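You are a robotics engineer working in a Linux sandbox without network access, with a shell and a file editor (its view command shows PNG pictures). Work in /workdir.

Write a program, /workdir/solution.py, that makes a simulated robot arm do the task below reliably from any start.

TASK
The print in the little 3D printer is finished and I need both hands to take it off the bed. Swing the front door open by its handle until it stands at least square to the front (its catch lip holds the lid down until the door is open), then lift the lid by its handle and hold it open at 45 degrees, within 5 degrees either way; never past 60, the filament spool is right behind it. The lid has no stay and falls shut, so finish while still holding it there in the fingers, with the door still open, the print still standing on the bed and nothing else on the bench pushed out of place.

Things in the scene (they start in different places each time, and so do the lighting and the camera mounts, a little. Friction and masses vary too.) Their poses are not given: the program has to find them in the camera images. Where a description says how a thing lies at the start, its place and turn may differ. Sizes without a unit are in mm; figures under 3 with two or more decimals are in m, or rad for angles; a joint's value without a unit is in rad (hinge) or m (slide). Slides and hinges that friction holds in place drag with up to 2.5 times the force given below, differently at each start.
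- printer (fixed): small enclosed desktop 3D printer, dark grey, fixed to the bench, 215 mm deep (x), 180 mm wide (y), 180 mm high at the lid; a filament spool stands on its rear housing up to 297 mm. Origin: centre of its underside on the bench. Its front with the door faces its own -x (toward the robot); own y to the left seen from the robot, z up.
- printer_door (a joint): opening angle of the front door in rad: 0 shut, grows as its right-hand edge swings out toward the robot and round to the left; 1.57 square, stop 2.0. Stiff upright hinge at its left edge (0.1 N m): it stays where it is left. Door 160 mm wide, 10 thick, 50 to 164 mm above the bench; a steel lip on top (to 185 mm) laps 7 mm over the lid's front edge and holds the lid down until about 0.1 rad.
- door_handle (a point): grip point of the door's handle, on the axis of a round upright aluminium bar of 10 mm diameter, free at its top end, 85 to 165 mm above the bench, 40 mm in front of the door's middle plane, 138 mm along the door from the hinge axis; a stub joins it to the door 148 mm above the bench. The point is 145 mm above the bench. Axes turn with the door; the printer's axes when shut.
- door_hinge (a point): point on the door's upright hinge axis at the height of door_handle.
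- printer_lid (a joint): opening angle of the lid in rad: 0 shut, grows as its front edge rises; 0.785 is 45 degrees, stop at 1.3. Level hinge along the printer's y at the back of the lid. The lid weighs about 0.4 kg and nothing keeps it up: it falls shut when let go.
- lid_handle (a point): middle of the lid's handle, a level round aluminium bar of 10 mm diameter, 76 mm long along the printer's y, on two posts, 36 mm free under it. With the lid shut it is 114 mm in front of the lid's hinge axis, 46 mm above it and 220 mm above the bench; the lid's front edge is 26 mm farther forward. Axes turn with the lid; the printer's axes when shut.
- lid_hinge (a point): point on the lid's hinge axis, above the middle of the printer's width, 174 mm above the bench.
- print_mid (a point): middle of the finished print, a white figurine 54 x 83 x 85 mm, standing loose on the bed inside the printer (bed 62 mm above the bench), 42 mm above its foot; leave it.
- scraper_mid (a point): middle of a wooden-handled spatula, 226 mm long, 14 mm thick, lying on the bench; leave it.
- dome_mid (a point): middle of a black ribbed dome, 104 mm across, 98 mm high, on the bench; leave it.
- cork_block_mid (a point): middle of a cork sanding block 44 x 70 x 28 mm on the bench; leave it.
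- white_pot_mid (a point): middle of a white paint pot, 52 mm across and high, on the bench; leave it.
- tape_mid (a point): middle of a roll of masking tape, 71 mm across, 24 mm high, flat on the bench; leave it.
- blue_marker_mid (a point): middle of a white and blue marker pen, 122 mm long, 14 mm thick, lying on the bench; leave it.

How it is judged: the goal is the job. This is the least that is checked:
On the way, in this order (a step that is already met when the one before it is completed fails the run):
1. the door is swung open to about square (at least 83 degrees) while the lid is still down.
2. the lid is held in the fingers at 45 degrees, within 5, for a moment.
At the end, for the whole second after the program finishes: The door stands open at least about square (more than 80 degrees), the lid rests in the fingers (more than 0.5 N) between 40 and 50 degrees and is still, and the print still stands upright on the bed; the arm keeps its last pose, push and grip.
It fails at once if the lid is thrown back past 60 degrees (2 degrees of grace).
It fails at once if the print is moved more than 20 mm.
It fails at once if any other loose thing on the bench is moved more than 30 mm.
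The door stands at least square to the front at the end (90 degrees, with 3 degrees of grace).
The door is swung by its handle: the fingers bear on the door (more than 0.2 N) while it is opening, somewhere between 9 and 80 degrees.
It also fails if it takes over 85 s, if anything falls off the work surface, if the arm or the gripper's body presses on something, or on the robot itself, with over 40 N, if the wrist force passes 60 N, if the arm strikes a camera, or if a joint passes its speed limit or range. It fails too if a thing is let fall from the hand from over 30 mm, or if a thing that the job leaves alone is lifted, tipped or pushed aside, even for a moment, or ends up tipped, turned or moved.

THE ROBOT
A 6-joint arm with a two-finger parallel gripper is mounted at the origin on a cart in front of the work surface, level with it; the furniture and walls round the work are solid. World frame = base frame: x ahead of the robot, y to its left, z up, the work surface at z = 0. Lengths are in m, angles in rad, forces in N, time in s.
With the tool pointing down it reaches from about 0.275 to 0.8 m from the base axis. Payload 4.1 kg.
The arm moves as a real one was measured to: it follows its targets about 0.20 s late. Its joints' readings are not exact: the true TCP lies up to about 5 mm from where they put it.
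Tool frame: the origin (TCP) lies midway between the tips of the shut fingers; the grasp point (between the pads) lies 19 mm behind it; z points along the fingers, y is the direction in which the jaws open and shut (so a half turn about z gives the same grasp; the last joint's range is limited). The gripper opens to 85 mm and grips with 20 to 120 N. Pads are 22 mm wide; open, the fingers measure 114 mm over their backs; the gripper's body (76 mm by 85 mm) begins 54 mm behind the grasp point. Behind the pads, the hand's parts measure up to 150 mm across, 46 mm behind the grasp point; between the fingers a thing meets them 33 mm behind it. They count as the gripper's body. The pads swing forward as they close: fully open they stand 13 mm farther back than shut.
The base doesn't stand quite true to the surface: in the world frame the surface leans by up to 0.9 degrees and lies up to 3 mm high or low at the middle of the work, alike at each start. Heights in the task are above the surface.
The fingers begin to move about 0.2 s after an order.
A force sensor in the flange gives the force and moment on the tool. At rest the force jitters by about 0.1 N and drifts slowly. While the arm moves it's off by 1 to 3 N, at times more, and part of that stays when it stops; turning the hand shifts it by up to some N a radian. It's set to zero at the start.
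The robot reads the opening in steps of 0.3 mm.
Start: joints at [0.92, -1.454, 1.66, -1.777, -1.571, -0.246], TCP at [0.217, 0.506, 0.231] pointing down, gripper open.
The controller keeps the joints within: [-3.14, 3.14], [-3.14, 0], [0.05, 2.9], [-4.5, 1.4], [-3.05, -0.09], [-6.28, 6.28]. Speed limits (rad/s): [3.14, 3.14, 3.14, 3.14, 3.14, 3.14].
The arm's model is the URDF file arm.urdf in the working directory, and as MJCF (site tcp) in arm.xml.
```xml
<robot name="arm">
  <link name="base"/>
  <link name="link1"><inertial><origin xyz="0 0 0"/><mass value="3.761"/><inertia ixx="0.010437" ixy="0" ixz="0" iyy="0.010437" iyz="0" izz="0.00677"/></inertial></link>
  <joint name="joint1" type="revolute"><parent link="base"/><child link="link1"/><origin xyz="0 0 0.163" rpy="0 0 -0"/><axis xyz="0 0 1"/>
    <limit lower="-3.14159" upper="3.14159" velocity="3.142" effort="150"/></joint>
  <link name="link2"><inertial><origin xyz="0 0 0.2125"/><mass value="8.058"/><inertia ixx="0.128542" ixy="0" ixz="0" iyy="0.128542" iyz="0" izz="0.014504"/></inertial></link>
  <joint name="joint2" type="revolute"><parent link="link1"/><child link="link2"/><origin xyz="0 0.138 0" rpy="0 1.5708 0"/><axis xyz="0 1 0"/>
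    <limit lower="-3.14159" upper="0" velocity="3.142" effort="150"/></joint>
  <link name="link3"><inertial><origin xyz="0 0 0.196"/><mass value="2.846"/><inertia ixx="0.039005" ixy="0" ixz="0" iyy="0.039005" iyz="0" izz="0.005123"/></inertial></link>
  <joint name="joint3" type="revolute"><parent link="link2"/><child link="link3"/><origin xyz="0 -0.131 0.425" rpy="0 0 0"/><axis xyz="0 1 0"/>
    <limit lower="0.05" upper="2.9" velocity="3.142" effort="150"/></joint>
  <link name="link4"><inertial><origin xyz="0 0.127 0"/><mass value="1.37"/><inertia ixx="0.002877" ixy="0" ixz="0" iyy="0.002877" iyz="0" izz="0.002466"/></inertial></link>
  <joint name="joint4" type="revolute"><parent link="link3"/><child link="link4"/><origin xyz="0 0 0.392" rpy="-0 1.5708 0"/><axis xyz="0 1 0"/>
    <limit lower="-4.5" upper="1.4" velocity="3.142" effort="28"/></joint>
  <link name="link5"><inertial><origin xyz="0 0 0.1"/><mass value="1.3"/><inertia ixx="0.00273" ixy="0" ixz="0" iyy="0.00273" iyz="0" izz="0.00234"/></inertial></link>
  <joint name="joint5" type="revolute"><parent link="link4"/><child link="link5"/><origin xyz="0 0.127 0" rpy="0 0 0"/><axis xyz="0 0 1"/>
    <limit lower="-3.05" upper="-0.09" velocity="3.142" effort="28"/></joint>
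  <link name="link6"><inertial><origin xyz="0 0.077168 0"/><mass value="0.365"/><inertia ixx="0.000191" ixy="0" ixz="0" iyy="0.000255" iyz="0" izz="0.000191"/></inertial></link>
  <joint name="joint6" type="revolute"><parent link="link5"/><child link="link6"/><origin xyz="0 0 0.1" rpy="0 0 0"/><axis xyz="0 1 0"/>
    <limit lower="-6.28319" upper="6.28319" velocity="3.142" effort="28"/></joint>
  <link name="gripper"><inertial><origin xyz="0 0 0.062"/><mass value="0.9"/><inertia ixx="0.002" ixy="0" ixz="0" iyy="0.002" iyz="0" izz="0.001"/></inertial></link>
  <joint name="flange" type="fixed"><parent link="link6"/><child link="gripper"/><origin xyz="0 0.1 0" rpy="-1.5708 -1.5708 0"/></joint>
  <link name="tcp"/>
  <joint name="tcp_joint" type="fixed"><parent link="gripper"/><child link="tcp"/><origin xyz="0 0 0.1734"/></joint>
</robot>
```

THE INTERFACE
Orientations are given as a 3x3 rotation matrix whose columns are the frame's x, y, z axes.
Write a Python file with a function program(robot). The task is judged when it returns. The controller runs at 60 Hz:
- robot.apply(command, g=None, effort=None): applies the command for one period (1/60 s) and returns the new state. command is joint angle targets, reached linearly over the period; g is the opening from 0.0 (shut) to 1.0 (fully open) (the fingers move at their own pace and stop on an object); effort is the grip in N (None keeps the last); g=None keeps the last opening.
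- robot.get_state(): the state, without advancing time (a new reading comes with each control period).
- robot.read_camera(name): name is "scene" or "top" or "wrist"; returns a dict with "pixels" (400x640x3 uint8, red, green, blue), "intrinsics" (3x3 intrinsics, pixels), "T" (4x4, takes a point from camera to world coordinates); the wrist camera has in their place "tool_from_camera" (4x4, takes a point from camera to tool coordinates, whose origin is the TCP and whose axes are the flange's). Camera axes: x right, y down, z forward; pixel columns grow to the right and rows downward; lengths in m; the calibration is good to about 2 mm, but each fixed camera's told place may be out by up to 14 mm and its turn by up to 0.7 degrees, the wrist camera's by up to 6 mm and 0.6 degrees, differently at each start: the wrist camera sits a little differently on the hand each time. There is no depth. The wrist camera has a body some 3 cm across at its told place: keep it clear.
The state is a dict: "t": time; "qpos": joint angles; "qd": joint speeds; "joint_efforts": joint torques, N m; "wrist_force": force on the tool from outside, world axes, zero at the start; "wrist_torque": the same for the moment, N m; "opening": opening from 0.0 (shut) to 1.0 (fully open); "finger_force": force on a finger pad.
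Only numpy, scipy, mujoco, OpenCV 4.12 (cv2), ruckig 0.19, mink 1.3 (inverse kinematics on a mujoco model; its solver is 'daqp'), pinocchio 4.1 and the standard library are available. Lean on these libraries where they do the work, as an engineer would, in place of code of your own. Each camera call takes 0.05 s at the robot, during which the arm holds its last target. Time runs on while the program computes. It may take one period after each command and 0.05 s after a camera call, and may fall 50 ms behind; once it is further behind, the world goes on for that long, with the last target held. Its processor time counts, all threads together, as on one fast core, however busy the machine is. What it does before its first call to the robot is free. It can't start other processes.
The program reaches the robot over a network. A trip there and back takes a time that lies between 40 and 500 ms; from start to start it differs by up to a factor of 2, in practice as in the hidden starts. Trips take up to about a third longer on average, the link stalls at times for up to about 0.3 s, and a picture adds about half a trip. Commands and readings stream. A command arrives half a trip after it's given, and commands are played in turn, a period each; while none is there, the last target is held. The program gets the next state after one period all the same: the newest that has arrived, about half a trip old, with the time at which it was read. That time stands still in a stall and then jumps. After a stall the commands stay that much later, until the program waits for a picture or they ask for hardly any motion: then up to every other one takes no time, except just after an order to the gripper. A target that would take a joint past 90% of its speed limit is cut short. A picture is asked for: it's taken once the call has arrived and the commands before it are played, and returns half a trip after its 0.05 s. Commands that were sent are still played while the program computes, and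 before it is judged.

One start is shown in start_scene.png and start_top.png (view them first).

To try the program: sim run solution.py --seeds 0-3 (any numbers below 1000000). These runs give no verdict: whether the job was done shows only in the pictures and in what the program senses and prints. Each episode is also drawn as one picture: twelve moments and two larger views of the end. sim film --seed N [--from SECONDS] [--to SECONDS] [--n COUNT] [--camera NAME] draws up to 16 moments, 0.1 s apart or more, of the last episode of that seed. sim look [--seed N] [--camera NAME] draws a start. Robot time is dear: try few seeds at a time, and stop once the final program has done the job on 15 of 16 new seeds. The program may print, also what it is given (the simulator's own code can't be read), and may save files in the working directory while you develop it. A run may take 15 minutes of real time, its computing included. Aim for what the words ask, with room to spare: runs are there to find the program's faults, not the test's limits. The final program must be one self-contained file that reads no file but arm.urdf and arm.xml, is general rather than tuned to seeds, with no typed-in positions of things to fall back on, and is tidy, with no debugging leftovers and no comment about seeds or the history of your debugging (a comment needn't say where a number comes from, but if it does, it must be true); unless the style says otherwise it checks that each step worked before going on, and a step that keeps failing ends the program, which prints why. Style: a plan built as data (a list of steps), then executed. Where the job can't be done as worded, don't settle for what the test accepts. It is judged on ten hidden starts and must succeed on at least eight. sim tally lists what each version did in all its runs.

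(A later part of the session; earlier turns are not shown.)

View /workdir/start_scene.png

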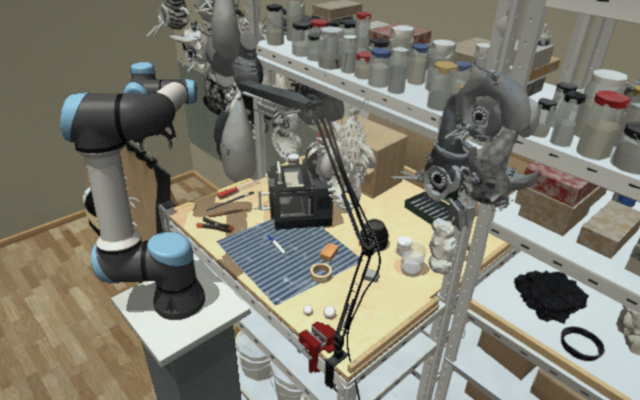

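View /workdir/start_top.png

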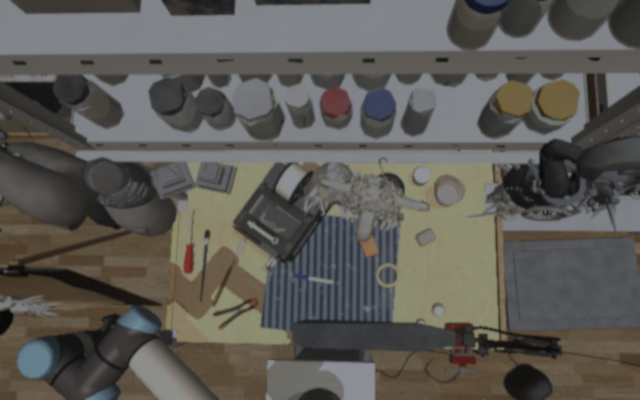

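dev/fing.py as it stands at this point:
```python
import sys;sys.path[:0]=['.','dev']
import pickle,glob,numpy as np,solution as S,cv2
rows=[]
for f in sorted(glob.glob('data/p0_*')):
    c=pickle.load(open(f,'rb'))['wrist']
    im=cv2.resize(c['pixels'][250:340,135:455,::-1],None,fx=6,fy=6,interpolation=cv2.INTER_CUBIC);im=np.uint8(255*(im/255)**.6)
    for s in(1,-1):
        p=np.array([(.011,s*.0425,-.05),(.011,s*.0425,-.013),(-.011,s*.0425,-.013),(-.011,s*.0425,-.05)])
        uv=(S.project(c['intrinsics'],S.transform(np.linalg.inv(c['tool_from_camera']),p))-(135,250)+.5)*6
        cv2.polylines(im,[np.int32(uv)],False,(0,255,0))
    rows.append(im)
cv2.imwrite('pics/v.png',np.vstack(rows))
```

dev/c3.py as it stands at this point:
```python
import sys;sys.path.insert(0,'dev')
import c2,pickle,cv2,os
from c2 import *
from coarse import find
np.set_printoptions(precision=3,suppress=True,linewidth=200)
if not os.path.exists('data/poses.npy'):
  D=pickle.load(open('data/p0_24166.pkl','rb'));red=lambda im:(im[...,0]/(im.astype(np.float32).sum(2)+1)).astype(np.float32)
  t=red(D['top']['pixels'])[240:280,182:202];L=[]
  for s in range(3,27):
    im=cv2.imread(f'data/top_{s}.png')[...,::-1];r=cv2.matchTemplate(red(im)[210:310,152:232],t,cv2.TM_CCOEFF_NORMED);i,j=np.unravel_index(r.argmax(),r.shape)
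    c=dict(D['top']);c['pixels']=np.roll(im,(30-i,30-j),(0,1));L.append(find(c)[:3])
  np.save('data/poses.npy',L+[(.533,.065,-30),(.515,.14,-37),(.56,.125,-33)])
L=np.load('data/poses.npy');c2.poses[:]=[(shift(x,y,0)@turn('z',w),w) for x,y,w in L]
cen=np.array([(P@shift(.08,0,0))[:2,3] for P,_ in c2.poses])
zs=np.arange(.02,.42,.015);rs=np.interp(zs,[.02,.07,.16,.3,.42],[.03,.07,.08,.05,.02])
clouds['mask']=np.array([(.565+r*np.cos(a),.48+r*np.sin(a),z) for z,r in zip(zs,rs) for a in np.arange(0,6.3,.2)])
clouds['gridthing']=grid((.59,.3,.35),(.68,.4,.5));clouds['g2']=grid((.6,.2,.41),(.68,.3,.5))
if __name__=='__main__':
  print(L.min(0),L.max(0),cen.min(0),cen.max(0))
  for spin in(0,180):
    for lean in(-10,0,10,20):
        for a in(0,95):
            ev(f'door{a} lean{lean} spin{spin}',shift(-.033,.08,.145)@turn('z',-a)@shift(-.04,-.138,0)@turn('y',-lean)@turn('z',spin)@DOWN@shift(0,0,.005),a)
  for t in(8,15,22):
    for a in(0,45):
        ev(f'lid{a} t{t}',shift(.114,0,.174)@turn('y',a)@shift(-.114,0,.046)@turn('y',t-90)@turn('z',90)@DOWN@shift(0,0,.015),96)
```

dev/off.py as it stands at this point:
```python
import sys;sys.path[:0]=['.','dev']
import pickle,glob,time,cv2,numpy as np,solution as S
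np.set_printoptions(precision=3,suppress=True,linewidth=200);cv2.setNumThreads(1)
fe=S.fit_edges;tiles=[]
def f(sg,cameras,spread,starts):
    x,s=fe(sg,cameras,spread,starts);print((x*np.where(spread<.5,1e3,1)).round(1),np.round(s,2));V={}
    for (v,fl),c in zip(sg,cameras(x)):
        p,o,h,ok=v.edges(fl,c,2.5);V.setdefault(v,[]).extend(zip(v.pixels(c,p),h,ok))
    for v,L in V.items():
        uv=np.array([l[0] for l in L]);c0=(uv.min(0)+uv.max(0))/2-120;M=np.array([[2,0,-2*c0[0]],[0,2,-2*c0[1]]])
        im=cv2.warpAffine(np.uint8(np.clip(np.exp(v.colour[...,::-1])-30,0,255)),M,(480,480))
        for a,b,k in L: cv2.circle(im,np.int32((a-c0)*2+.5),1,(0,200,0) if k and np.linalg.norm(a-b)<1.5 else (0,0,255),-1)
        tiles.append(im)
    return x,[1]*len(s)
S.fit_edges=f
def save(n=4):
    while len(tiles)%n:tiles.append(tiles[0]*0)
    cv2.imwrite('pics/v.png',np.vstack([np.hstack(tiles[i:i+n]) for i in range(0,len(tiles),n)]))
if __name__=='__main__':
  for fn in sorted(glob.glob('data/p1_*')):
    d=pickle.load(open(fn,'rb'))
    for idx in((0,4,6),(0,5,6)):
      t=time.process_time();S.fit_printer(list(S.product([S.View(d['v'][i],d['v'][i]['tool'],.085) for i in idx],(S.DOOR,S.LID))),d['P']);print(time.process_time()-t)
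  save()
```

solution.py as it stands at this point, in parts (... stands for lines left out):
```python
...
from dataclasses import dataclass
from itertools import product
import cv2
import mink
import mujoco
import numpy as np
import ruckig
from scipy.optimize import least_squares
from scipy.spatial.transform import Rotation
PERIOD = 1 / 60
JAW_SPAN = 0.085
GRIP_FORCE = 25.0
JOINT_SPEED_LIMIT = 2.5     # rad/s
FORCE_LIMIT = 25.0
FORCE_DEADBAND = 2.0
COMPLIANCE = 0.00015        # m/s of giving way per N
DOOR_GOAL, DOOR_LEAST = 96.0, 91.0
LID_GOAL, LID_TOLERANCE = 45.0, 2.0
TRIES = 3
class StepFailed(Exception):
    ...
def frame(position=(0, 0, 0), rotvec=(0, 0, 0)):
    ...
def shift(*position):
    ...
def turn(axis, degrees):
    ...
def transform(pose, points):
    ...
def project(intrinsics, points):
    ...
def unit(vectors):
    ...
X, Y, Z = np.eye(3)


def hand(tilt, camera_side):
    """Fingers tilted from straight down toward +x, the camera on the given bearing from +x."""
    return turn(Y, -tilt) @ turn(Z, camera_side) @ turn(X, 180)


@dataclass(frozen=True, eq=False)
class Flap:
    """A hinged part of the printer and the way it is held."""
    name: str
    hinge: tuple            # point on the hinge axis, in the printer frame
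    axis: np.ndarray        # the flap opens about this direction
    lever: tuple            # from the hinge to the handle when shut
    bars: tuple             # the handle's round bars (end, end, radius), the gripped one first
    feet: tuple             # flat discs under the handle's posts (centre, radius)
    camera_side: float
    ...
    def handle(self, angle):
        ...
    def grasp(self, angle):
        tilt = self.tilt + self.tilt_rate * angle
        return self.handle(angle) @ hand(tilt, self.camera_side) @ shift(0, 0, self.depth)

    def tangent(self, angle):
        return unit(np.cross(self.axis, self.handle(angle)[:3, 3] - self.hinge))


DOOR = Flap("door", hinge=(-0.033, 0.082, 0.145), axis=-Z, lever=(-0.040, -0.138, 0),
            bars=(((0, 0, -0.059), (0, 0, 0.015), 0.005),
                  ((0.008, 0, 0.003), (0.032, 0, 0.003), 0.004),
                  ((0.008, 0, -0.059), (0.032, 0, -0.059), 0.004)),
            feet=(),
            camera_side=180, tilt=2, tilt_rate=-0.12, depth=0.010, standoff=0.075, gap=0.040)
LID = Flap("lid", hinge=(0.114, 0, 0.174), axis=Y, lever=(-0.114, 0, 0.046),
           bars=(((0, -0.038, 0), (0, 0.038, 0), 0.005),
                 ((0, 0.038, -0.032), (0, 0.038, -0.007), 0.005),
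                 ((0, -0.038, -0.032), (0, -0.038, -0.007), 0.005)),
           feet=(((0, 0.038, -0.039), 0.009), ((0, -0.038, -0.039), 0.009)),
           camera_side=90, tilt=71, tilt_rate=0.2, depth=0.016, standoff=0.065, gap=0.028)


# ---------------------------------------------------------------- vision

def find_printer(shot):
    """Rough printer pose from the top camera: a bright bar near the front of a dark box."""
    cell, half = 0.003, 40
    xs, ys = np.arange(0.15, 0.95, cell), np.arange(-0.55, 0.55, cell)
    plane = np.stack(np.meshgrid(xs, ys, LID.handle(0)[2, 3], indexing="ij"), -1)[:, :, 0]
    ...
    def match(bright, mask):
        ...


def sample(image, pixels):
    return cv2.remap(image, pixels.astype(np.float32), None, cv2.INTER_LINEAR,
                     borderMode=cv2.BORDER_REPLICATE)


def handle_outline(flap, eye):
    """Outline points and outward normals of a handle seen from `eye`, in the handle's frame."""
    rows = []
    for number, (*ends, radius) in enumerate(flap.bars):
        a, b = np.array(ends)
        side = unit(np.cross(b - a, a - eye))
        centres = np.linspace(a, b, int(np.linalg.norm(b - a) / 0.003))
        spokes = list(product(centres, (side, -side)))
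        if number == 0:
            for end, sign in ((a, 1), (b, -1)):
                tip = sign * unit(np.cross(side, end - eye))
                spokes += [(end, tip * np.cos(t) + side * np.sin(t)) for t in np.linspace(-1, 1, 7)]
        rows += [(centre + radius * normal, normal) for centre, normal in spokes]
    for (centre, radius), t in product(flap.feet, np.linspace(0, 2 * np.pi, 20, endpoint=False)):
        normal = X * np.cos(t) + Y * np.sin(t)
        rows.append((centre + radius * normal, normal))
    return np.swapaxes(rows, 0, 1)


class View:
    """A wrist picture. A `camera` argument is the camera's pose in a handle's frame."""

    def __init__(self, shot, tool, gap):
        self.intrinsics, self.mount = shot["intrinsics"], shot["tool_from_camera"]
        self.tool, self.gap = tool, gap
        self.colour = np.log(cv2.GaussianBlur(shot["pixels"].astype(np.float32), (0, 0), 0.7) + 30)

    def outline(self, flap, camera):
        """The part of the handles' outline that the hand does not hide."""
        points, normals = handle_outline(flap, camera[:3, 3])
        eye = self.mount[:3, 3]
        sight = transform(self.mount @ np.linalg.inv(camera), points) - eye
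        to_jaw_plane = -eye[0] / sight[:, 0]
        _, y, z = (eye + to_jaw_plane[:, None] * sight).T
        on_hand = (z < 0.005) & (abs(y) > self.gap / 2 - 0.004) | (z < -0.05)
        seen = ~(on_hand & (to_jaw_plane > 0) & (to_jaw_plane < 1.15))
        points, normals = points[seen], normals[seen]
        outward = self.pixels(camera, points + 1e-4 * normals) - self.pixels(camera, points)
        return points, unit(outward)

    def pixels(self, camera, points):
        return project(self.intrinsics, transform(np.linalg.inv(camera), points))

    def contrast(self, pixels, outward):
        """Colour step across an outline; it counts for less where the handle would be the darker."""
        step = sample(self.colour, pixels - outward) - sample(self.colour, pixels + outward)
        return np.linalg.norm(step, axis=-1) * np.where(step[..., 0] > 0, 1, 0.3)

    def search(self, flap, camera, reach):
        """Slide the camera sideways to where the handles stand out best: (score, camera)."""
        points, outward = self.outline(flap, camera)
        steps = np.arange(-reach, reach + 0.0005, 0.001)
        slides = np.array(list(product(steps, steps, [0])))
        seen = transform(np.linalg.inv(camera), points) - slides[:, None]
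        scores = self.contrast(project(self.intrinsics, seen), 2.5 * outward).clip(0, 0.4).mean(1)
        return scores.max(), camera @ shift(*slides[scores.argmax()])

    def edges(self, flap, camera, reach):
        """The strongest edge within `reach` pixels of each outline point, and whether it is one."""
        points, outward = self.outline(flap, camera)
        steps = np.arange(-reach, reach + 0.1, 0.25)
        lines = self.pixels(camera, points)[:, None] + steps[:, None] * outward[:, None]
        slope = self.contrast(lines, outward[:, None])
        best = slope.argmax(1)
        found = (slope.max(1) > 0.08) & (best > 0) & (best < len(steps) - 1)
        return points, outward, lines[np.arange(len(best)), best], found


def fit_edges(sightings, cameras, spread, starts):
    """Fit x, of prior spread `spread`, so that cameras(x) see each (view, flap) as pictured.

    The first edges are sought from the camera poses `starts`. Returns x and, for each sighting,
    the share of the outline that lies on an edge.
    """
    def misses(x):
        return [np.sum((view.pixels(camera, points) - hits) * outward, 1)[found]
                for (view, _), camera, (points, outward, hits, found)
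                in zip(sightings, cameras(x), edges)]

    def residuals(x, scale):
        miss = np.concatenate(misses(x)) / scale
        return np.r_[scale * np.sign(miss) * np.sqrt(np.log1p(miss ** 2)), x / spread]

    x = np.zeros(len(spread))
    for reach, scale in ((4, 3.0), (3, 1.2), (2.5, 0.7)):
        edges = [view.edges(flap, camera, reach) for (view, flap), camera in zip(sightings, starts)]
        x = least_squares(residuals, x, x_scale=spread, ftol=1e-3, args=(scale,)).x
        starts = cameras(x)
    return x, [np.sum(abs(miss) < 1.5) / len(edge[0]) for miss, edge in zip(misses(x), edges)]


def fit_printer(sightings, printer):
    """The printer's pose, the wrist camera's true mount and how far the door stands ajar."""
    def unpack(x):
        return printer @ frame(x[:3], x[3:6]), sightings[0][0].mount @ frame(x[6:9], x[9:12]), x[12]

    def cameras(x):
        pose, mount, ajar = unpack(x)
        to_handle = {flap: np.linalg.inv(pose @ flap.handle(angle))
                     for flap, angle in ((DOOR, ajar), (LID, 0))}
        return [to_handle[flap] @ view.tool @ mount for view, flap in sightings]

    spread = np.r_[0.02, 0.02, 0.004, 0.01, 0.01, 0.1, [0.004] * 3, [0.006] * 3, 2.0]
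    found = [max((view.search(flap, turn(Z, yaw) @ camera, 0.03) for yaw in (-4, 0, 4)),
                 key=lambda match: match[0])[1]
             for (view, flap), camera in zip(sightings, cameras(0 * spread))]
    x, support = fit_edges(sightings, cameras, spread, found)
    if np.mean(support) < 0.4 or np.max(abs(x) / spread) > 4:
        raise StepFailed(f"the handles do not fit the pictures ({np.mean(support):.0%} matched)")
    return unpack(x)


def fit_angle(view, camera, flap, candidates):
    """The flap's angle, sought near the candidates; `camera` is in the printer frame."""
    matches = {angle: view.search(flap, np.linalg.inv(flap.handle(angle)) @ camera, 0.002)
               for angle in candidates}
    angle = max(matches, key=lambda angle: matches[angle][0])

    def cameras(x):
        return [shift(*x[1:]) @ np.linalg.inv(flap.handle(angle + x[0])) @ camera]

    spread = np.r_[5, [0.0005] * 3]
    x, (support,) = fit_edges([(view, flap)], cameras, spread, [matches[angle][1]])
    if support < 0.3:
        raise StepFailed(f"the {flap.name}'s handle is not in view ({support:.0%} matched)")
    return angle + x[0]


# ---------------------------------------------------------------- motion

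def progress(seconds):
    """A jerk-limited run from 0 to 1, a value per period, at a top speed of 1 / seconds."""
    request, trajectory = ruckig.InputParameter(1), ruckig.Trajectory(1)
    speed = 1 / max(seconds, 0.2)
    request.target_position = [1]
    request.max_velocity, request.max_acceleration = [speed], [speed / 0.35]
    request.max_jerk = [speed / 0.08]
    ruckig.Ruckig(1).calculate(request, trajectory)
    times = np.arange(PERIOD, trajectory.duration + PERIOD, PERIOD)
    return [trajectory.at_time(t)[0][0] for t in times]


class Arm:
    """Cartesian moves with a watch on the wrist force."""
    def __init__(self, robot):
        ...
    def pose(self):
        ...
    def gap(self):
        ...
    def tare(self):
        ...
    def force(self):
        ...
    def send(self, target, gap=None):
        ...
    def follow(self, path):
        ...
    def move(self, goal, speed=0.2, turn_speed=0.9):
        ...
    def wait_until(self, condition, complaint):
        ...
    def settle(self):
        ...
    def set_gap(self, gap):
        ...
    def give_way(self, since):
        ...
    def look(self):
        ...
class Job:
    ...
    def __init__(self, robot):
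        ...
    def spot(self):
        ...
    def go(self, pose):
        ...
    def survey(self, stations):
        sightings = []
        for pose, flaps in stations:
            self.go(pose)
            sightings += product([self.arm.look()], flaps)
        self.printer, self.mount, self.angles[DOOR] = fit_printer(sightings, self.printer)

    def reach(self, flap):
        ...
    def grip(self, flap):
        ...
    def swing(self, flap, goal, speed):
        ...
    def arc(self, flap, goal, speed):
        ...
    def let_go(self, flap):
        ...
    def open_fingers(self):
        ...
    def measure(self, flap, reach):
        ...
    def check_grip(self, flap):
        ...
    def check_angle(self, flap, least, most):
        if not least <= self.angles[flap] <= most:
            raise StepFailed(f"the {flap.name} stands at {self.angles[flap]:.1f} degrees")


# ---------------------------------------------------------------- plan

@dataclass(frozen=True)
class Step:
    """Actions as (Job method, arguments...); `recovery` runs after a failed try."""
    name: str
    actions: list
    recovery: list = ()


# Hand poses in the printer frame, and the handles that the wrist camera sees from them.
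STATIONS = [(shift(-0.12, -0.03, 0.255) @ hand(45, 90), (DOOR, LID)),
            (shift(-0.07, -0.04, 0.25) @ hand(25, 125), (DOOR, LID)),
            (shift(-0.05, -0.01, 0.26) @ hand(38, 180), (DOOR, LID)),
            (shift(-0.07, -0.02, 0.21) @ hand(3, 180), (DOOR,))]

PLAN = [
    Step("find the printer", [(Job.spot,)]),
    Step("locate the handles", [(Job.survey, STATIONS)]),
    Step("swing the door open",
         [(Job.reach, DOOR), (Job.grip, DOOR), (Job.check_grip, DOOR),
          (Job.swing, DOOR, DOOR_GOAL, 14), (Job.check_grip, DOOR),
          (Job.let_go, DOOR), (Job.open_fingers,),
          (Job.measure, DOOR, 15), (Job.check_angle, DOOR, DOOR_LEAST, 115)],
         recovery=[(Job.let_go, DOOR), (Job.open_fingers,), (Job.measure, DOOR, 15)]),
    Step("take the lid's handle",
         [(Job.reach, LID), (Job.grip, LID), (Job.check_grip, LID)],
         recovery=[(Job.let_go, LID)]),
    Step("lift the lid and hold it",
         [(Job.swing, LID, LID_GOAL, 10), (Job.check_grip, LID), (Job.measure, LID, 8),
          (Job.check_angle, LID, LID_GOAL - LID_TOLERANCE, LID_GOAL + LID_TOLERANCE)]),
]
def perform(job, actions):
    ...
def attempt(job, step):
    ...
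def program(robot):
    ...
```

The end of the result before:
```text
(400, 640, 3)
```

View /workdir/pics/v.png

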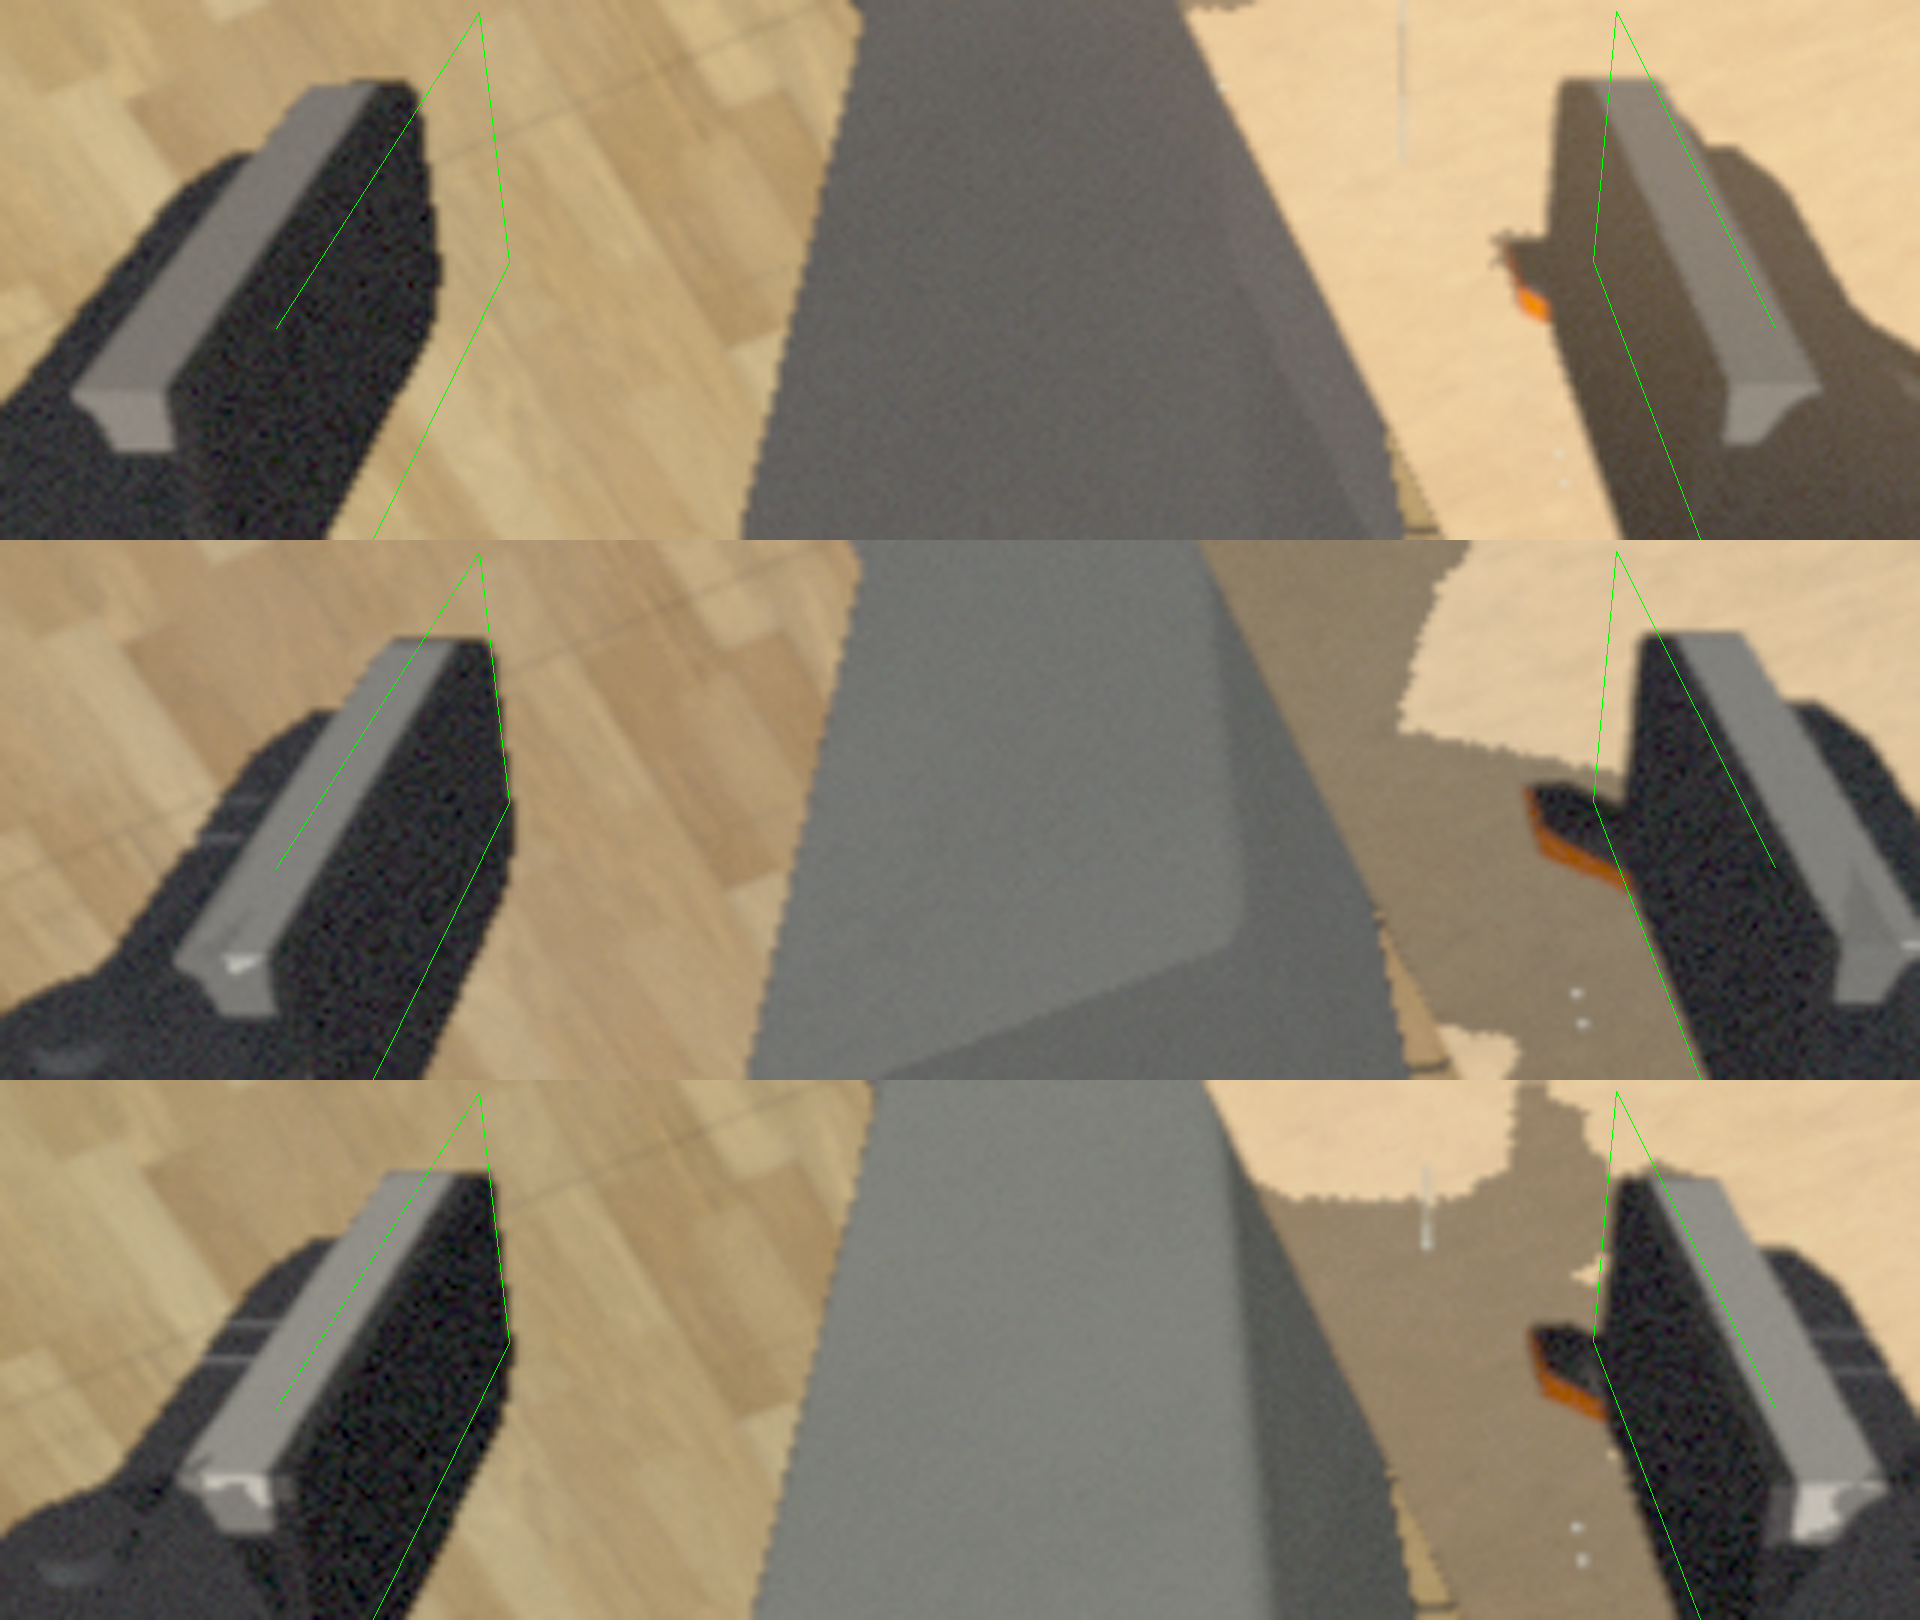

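```bash
cd /workdir; python - <<'E'
s=open('solution.py').read()
def rep(a,b):
    global s
    assert s.count(a)==1,a
    s=s.replace(a,b)
def between(a,b,new):
    global s
    i=s.index(a);j=s.index(b,i);s=s[:i]+new+s[j:]
rep('''@dataclass(frozen=True, eq=False)
class Flap:''','''def along(a, b, spacing):
    return np.linspace(a, b, round(np.linalg.norm(np.subtract(b, a)) / spacing) + 1)


def mirrored(*parts):
    """The parts, each a tuple of vectors, and their mirror images in the plane y = 0."""
    return np.concatenate([parts, np.multiply(parts, (1, -1, 1))])


@dataclass(frozen=True, eq=False)
class Shape:
    """The edges by which the wrist camera knows a rigid part."""
    bars: tuple = ()        # round bars (end, end, radius); the first one has round ends
    discs: tuple = ()       # level discs (centre, radius)
    lines: tuple = ()       # straight edges (end, end, direction of the darker side)
    spacing: float = 0.003

    def outline(self, eye):
        """Points on the edges as seen from `eye`, and the direction of the darker side at each."""
        rows = []
        for number, (*ends, radius) in enumerate(self.bars):
            a, b = np.array(ends)
            side = unit(np.cross(b - a, a - eye))
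            spokes = list(product(along(a, b, self.spacing), (side, -side)))
            if number == 0:
                for (end, sign), t in product(((a, 1), (b, -1)), np.linspace(-1, 1, 7)):
                    tip = sign * unit(np.cross(side, end - eye))
                    spokes.append((end, tip * np.cos(t) + side * np.sin(t)))
            rows += [(centre + radius * normal, normal) for centre, normal in spokes]
        for (centre, radius), t in product(self.discs, np.radians(range(0, 360, 18))):
            normal = X * np.cos(t) + Y * np.sin(t)
            rows.append((centre + radius * normal, normal))
        for a, b, darker in self.lines:
            rows += product(along(a, b, self.spacing), [darker])
        return np.swapaxes(rows, 0, 1)


@dataclass(frozen=True, eq=False)
class Flap:''')
between("    bars: tuple             # the handle","    camera_side: float","    shape: Shape            # in the handle's frame\n")
between('DOOR = Flap(','# ---------------------------------------------------------------- vision','''# The fully open pads in the tool frame: across the tip, down the tip, back along the far edge.
PADS = Shape(spacing=0.001, lines=mirrored(
    ((0.0105, 0.0435, -0.0135), (0.0105, 0.0485, -0.0135), -Z),
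    ((0.008, 0.0425, -0.0135), (-0.008, 0.0425, -0.0135), Y),
    ((-0.011, 0.0425, -0.018), (-0.011, 0.0425, -0.040), Y)))

DOOR_SHAPE = Shape(bars=(((0, 0, -0.059), (0, 0, 0.015), 0.005),
                         ((0.008, 0, 0.003), (0.032, 0, 0.003), 0.004),
                         ((0.008, 0, -0.059), (0.032, 0, -0.059), 0.004)))

# The handle with its posts and their feet, the lid's sides, and its window's front, back and sides.
LID_SHAPE = Shape(bars=(((0, -0.038, 0), (0, 0.038, 0), 0.005),
                        ((0, 0.038, -0.032), (0, 0.038, -0.007), 0.005),
                        ((0, -0.038, -0.032), (0, -0.038, -0.007), 0.005)),
                  discs=(((0, 0.038, -0.039), 0.009), ((0, -0.038, -0.039), 0.009)),
                  lines=mirrored(((-0.020, 0.089, -0.041), (0.060, 0.089, -0.041), -Y),
                                 ((0.018, 0.002, -0.041), (0.018, 0.064, -0.041), -X),
                                 ((0.086, 0.002, -0.044), (0.086, 0.064, -0.044), X),
                                 ((0.022, 0.068, -0.042), (0.080, 0.068, -0.042), Y)))

DOOR = Flap("door", hinge=(-0.033, 0.082, 0.145), axis=-Z, lever=(-0.040, -0.138, 0),
            shape=DOOR_SHAPE, camera_side=180, tilt=2, tilt_rate=-0.12,
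            depth=0.010, standoff=0.075, gap=0.040)
LID = Flap("lid", hinge=(0.114, 0, 0.174), axis=Y, lever=(-0.114, 0, 0.046),
           shape=LID_SHAPE, camera_side=90, tilt=71, tilt_rate=0.2,
           depth=0.016, standoff=0.065, gap=0.028)


''')
between("def handle_outline","# ---------------------------------------------------------------- motion",'''class View:
    """A wrist picture. A `camera` argument is the camera's pose in the shape's frame."""

    def __init__(self, shot, tool, gap):
        self.intrinsics, self.mount = shot["intrinsics"], shot["tool_from_camera"]
        self.tool, self.gap = tool, gap
        self.colour = np.log(cv2.GaussianBlur(shot["pixels"].astype(np.float32), (0, 0), 0.7) + 60)

    def pixels(self, camera, points):
        return project(self.intrinsics, transform(np.linalg.inv(camera), points))

    def behind_hand(self, camera, points):
        eye = self.mount[:3, 3]
        sight = transform(self.mount @ np.linalg.inv(camera), points) - eye
        to_jaw_plane = -eye[0] / sight[:, 0]
        _, y, z = (eye + to_jaw_plane[:, None] * sight).T
        on_hand = (z < 0.005) & (abs(y) > self.gap / 2 - 0.004) | (z < -0.05)
        return on_hand & (to_jaw_plane > 0) & (to_jaw_plane < 1.15)

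    def outline(self, shape, camera):
        """The shape's edge points that are in view, and the darker side of each in the picture."""
        points, darker = shape.outline(camera[:3, 3])
        pixels = self.pixels(camera, points)
        seen = np.all((pixels > 0) & (pixels < self.colour.shape[1::-1]), axis=1)
        if shape is not PADS:
            seen &= ~self.behind_hand(camera, points)
        if seen.sum() < 10:
            raise StepFailed("a part is out of the wrist camera's view")
        return points[seen], unit(self.pixels(camera, points + 1e-4 * darker) - pixels)[seen]

    def contrast(self, pixels, across):
        """Colour step across an edge; it counts for less if the wrong side is the darker."""
        step = sample(self.colour, pixels - across) - sample(self.colour, pixels + across)
        return np.linalg.norm(step, axis=-1) * np.where(step[..., 0] > 0, 1, 0.3)

    def search(self, shape, camera, reach):
        """Slide the camera sideways to where the shape stands out best: (score, camera)."""
        points, across = self.outline(shape, camera)
        steps = np.arange(-reach, reach + 0.0005, 0.001)
        slides = np.array(list(product(steps, steps, [0])))
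        pixels = project(self.intrinsics, transform(np.linalg.inv(camera), points) - slides[:, None])
        scores = self.contrast(pixels, 2 * across).clip(0, 0.4).mean(1)
        return scores.max(), camera @ shift(*slides[scores.argmax()])

    def edges(self, shape, camera, reach):
        """The strongest step within `reach` pixels of each edge point, and whether it is an edge."""
        points, across = self.outline(shape, camera)
        steps = np.arange(-reach, reach + 0.1, 0.25)
        lines = self.pixels(camera, points)[:, None] + steps[:, None] * across[:, None]
        slope = self.contrast(lines, across[:, None])
        best = slope.argmax(1)
        found = (slope.max(1) > 0.06) & (best > 0) & (best < len(steps) - 1)
        return points, across, lines[np.arange(len(best)), best], found


def fit_edges(sightings, cameras, spread, starts):
    """Fit x, of prior spread `spread`, so that cameras(x) see each (view, shape) as pictured.

    The first edges are sought from the camera poses `starts`. Returns x and, for each sighting,
    the share of the shape's edge points that lie on an edge in the picture.
    """
    def misses(x):
        return [np.sum((view.pixels(camera, points) - hits) * across, 1)[found]
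                for (view, _), camera, (points, across, hits, found)
                in zip(sightings, cameras(x), edges)]

    def residuals(x, scale):
        miss = np.concatenate(misses(x)) / scale
        return np.r_[scale * np.sign(miss) * np.sqrt(np.log1p(miss ** 2)), x / spread]

    x = np.zeros(len(spread))
    for reach, scale in ((6, 3.0), (5, 1.5), (4, 1.0), (2.5, 0.7)):
        edges = [view.edges(shape, start, reach) for (view, shape), start in zip(sightings, starts)]
        x = least_squares(residuals, x, x_scale=spread, ftol=1e-3, args=(scale,)).x
        starts = cameras(x)
    return x, [np.sum(abs(miss) < 1.5) / len(edge[0]) for miss, edge in zip(misses(x), edges)]


def fit_printer(sightings, printer):
    """The printer's pose, the wrist camera's true mount and how far the door stands ajar."""
    told_mount = sightings[0][0].mount

    def unpack(x):
        return printer @ frame(x[:3], x[3:6]), told_mount @ frame(x[6:9], x[9:12]), x[12]

    def cameras(x):
        pose, mount, ajar = unpack(x)
        from_world = {flap.shape: np.linalg.inv(pose @ flap.handle(angle))
                      for flap, angle in ((DOOR, ajar), (LID, 0))}
        return [mount if shape is PADS else from_world[shape] @ view.tool @ mount
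                for view, shape in sightings]

    spread = np.r_[0.02, 0.02, 0.004, 0.01, 0.01, 0.1, [0.004] * 3, [0.006] * 3, 2.0]
    starts = [max((view.search(shape, turn(Z, yaw) @ camera, 0.03) for yaw in (-4, 0, 4)),
                  key=lambda match: match[0])[1]
              for (view, shape), camera in zip(sightings, cameras(0 * spread))]
    x, support = fit_edges(sightings, cameras, spread, starts)
    if np.mean(support) < 0.4 or np.max(abs(x) / spread) > 4:
        raise StepFailed(f"the model does not fit the pictures ({np.mean(support):.0%} matched)")
    return unpack(x)


def fit_angle(view, camera, flap, candidates):
    """The flap's angle, sought near the candidates; `camera` is in the printer frame."""
    matches = {angle: view.search(flap.shape, np.linalg.inv(flap.handle(angle)) @ camera, 0.002)
               for angle in candidates}
    angle = max(matches, key=lambda angle: matches[angle][0])

    def cameras(x):
        return [shift(*x[1:]) @ np.linalg.inv(flap.handle(angle + x[0])) @ camera]

    spread = np.r_[5, [0.0005] * 3]
    x, (support,) = fit_edges([(view, flap.shape)], cameras, spread, [matches[angle][1]])
    if support < 0.3:
        raise StepFailed(f"the {flap.name} is not where it should be ({support:.0%} matched)")
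    return angle + x[0]


''')
rep('''        sightings = []
        for pose, flaps in stations:''','''        sightings = [(self.arm.look(), PADS)]
        for pose, shapes in stations:''')
rep("[self.arm.look()], flaps)","[self.arm.look()], shapes)")
s=s.replace("(DOOR, LID)),","(DOOR_SHAPE, LID_SHAPE)),").replace("(DOOR,))]","(DOOR_SHAPE,))]")
open('solution.py','w').write(s)
E
sed -i 's/S.fit_printer(list(/S.fit_printer([(S.View(pickle.load(open("data\/p0_%d.pkl"%(24166 if "515" in fn else 17935),"rb"))["wrist"],np.eye(4),.085),S.PADS)]+list(/; s/(S.DOOR,S.LID)/(S.DOOR_SHAPE,S.LID_SHAPE)/; s/for idx in((0,4,6),(0,5,6))/for idx in((0,4,6),(0,5,6))/' dev/off.py; python dev/off.py
cat > dev/fing.py <<'E'
import sys;sys.path[:0]=['.','dev']
import pickle,glob,numpy as np,solution as S,cv2
np.set_printoptions(precision=2,suppress=True,linewidth=200)
c=pickle.load(open('data/p0_24166.pkl','rb'))['wrist'];L=[]
for s in range(3,33):
    v=S.View(dict(c,pixels=cv2.imread(f'data/wrist_{s}.png')[...,::-1]),np.eye(4),.085)
    x,sp=S.fit_edges([(v,S.PADS)],lambda x:[v.mount@S.frame(x[:3],x[3:])],np.r_[[.004]*3,.0005,.0005,.006],[v.search(S.PADS,v.mount,.03)[1]]);L.append(np.r_[x*1e3,sp])
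L=np.array(L);print(L.mean(0),L.std(0),L.min(0),L.max(0),sep='\n')
E
python dev/fing.py
```

View /workdir/pics/v.png

```text
[-11.2   8.   -0.2   9.   23.1  70.4  -0.4  -3.9   3.2   1.7  -1.   14.    2.3] [0.78 0.65 0.56 0.72 0.58 0.76 0.78]
1.1633123890000001
[-14.9   9.2   1.7  13.4  28.6  72.6  -2.3  -4.8   2.6  -1.9   7.    6.1   1.2] [0.88 0.65 0.59 0.72 0.64 0.8  0.75]
1.4063627729999997
[13.4  7.1 -2.3 11.6 25.4 -9.5  5.6 -2.6  3.4  4.8 -3.6 10.1  1.4] [0.67 0.75 0.69 0.69 0.66 0.77 0.66]
1.3103951870000001
[ 10.2   7.9  -0.6  14.7  31.1 -11.1   5.   -3.    2.2   2.6  -1.    8.5   0.9] [0.76 0.77 0.71 0.68 0.65 0.78 0.65]
1.3313902100000004
[ 0.65 -1.52  3.69  0.02 -0.   -1.22  0.69]
[2.33 2.53 2.48 0.01 0.01 4.12 0.07]
[-4.12 -5.98 -1.01 -0.01 -0.03 -9.24  0.5 ]
[5.62 3.9  8.29 0.04 0.02 6.37 0.83]
```

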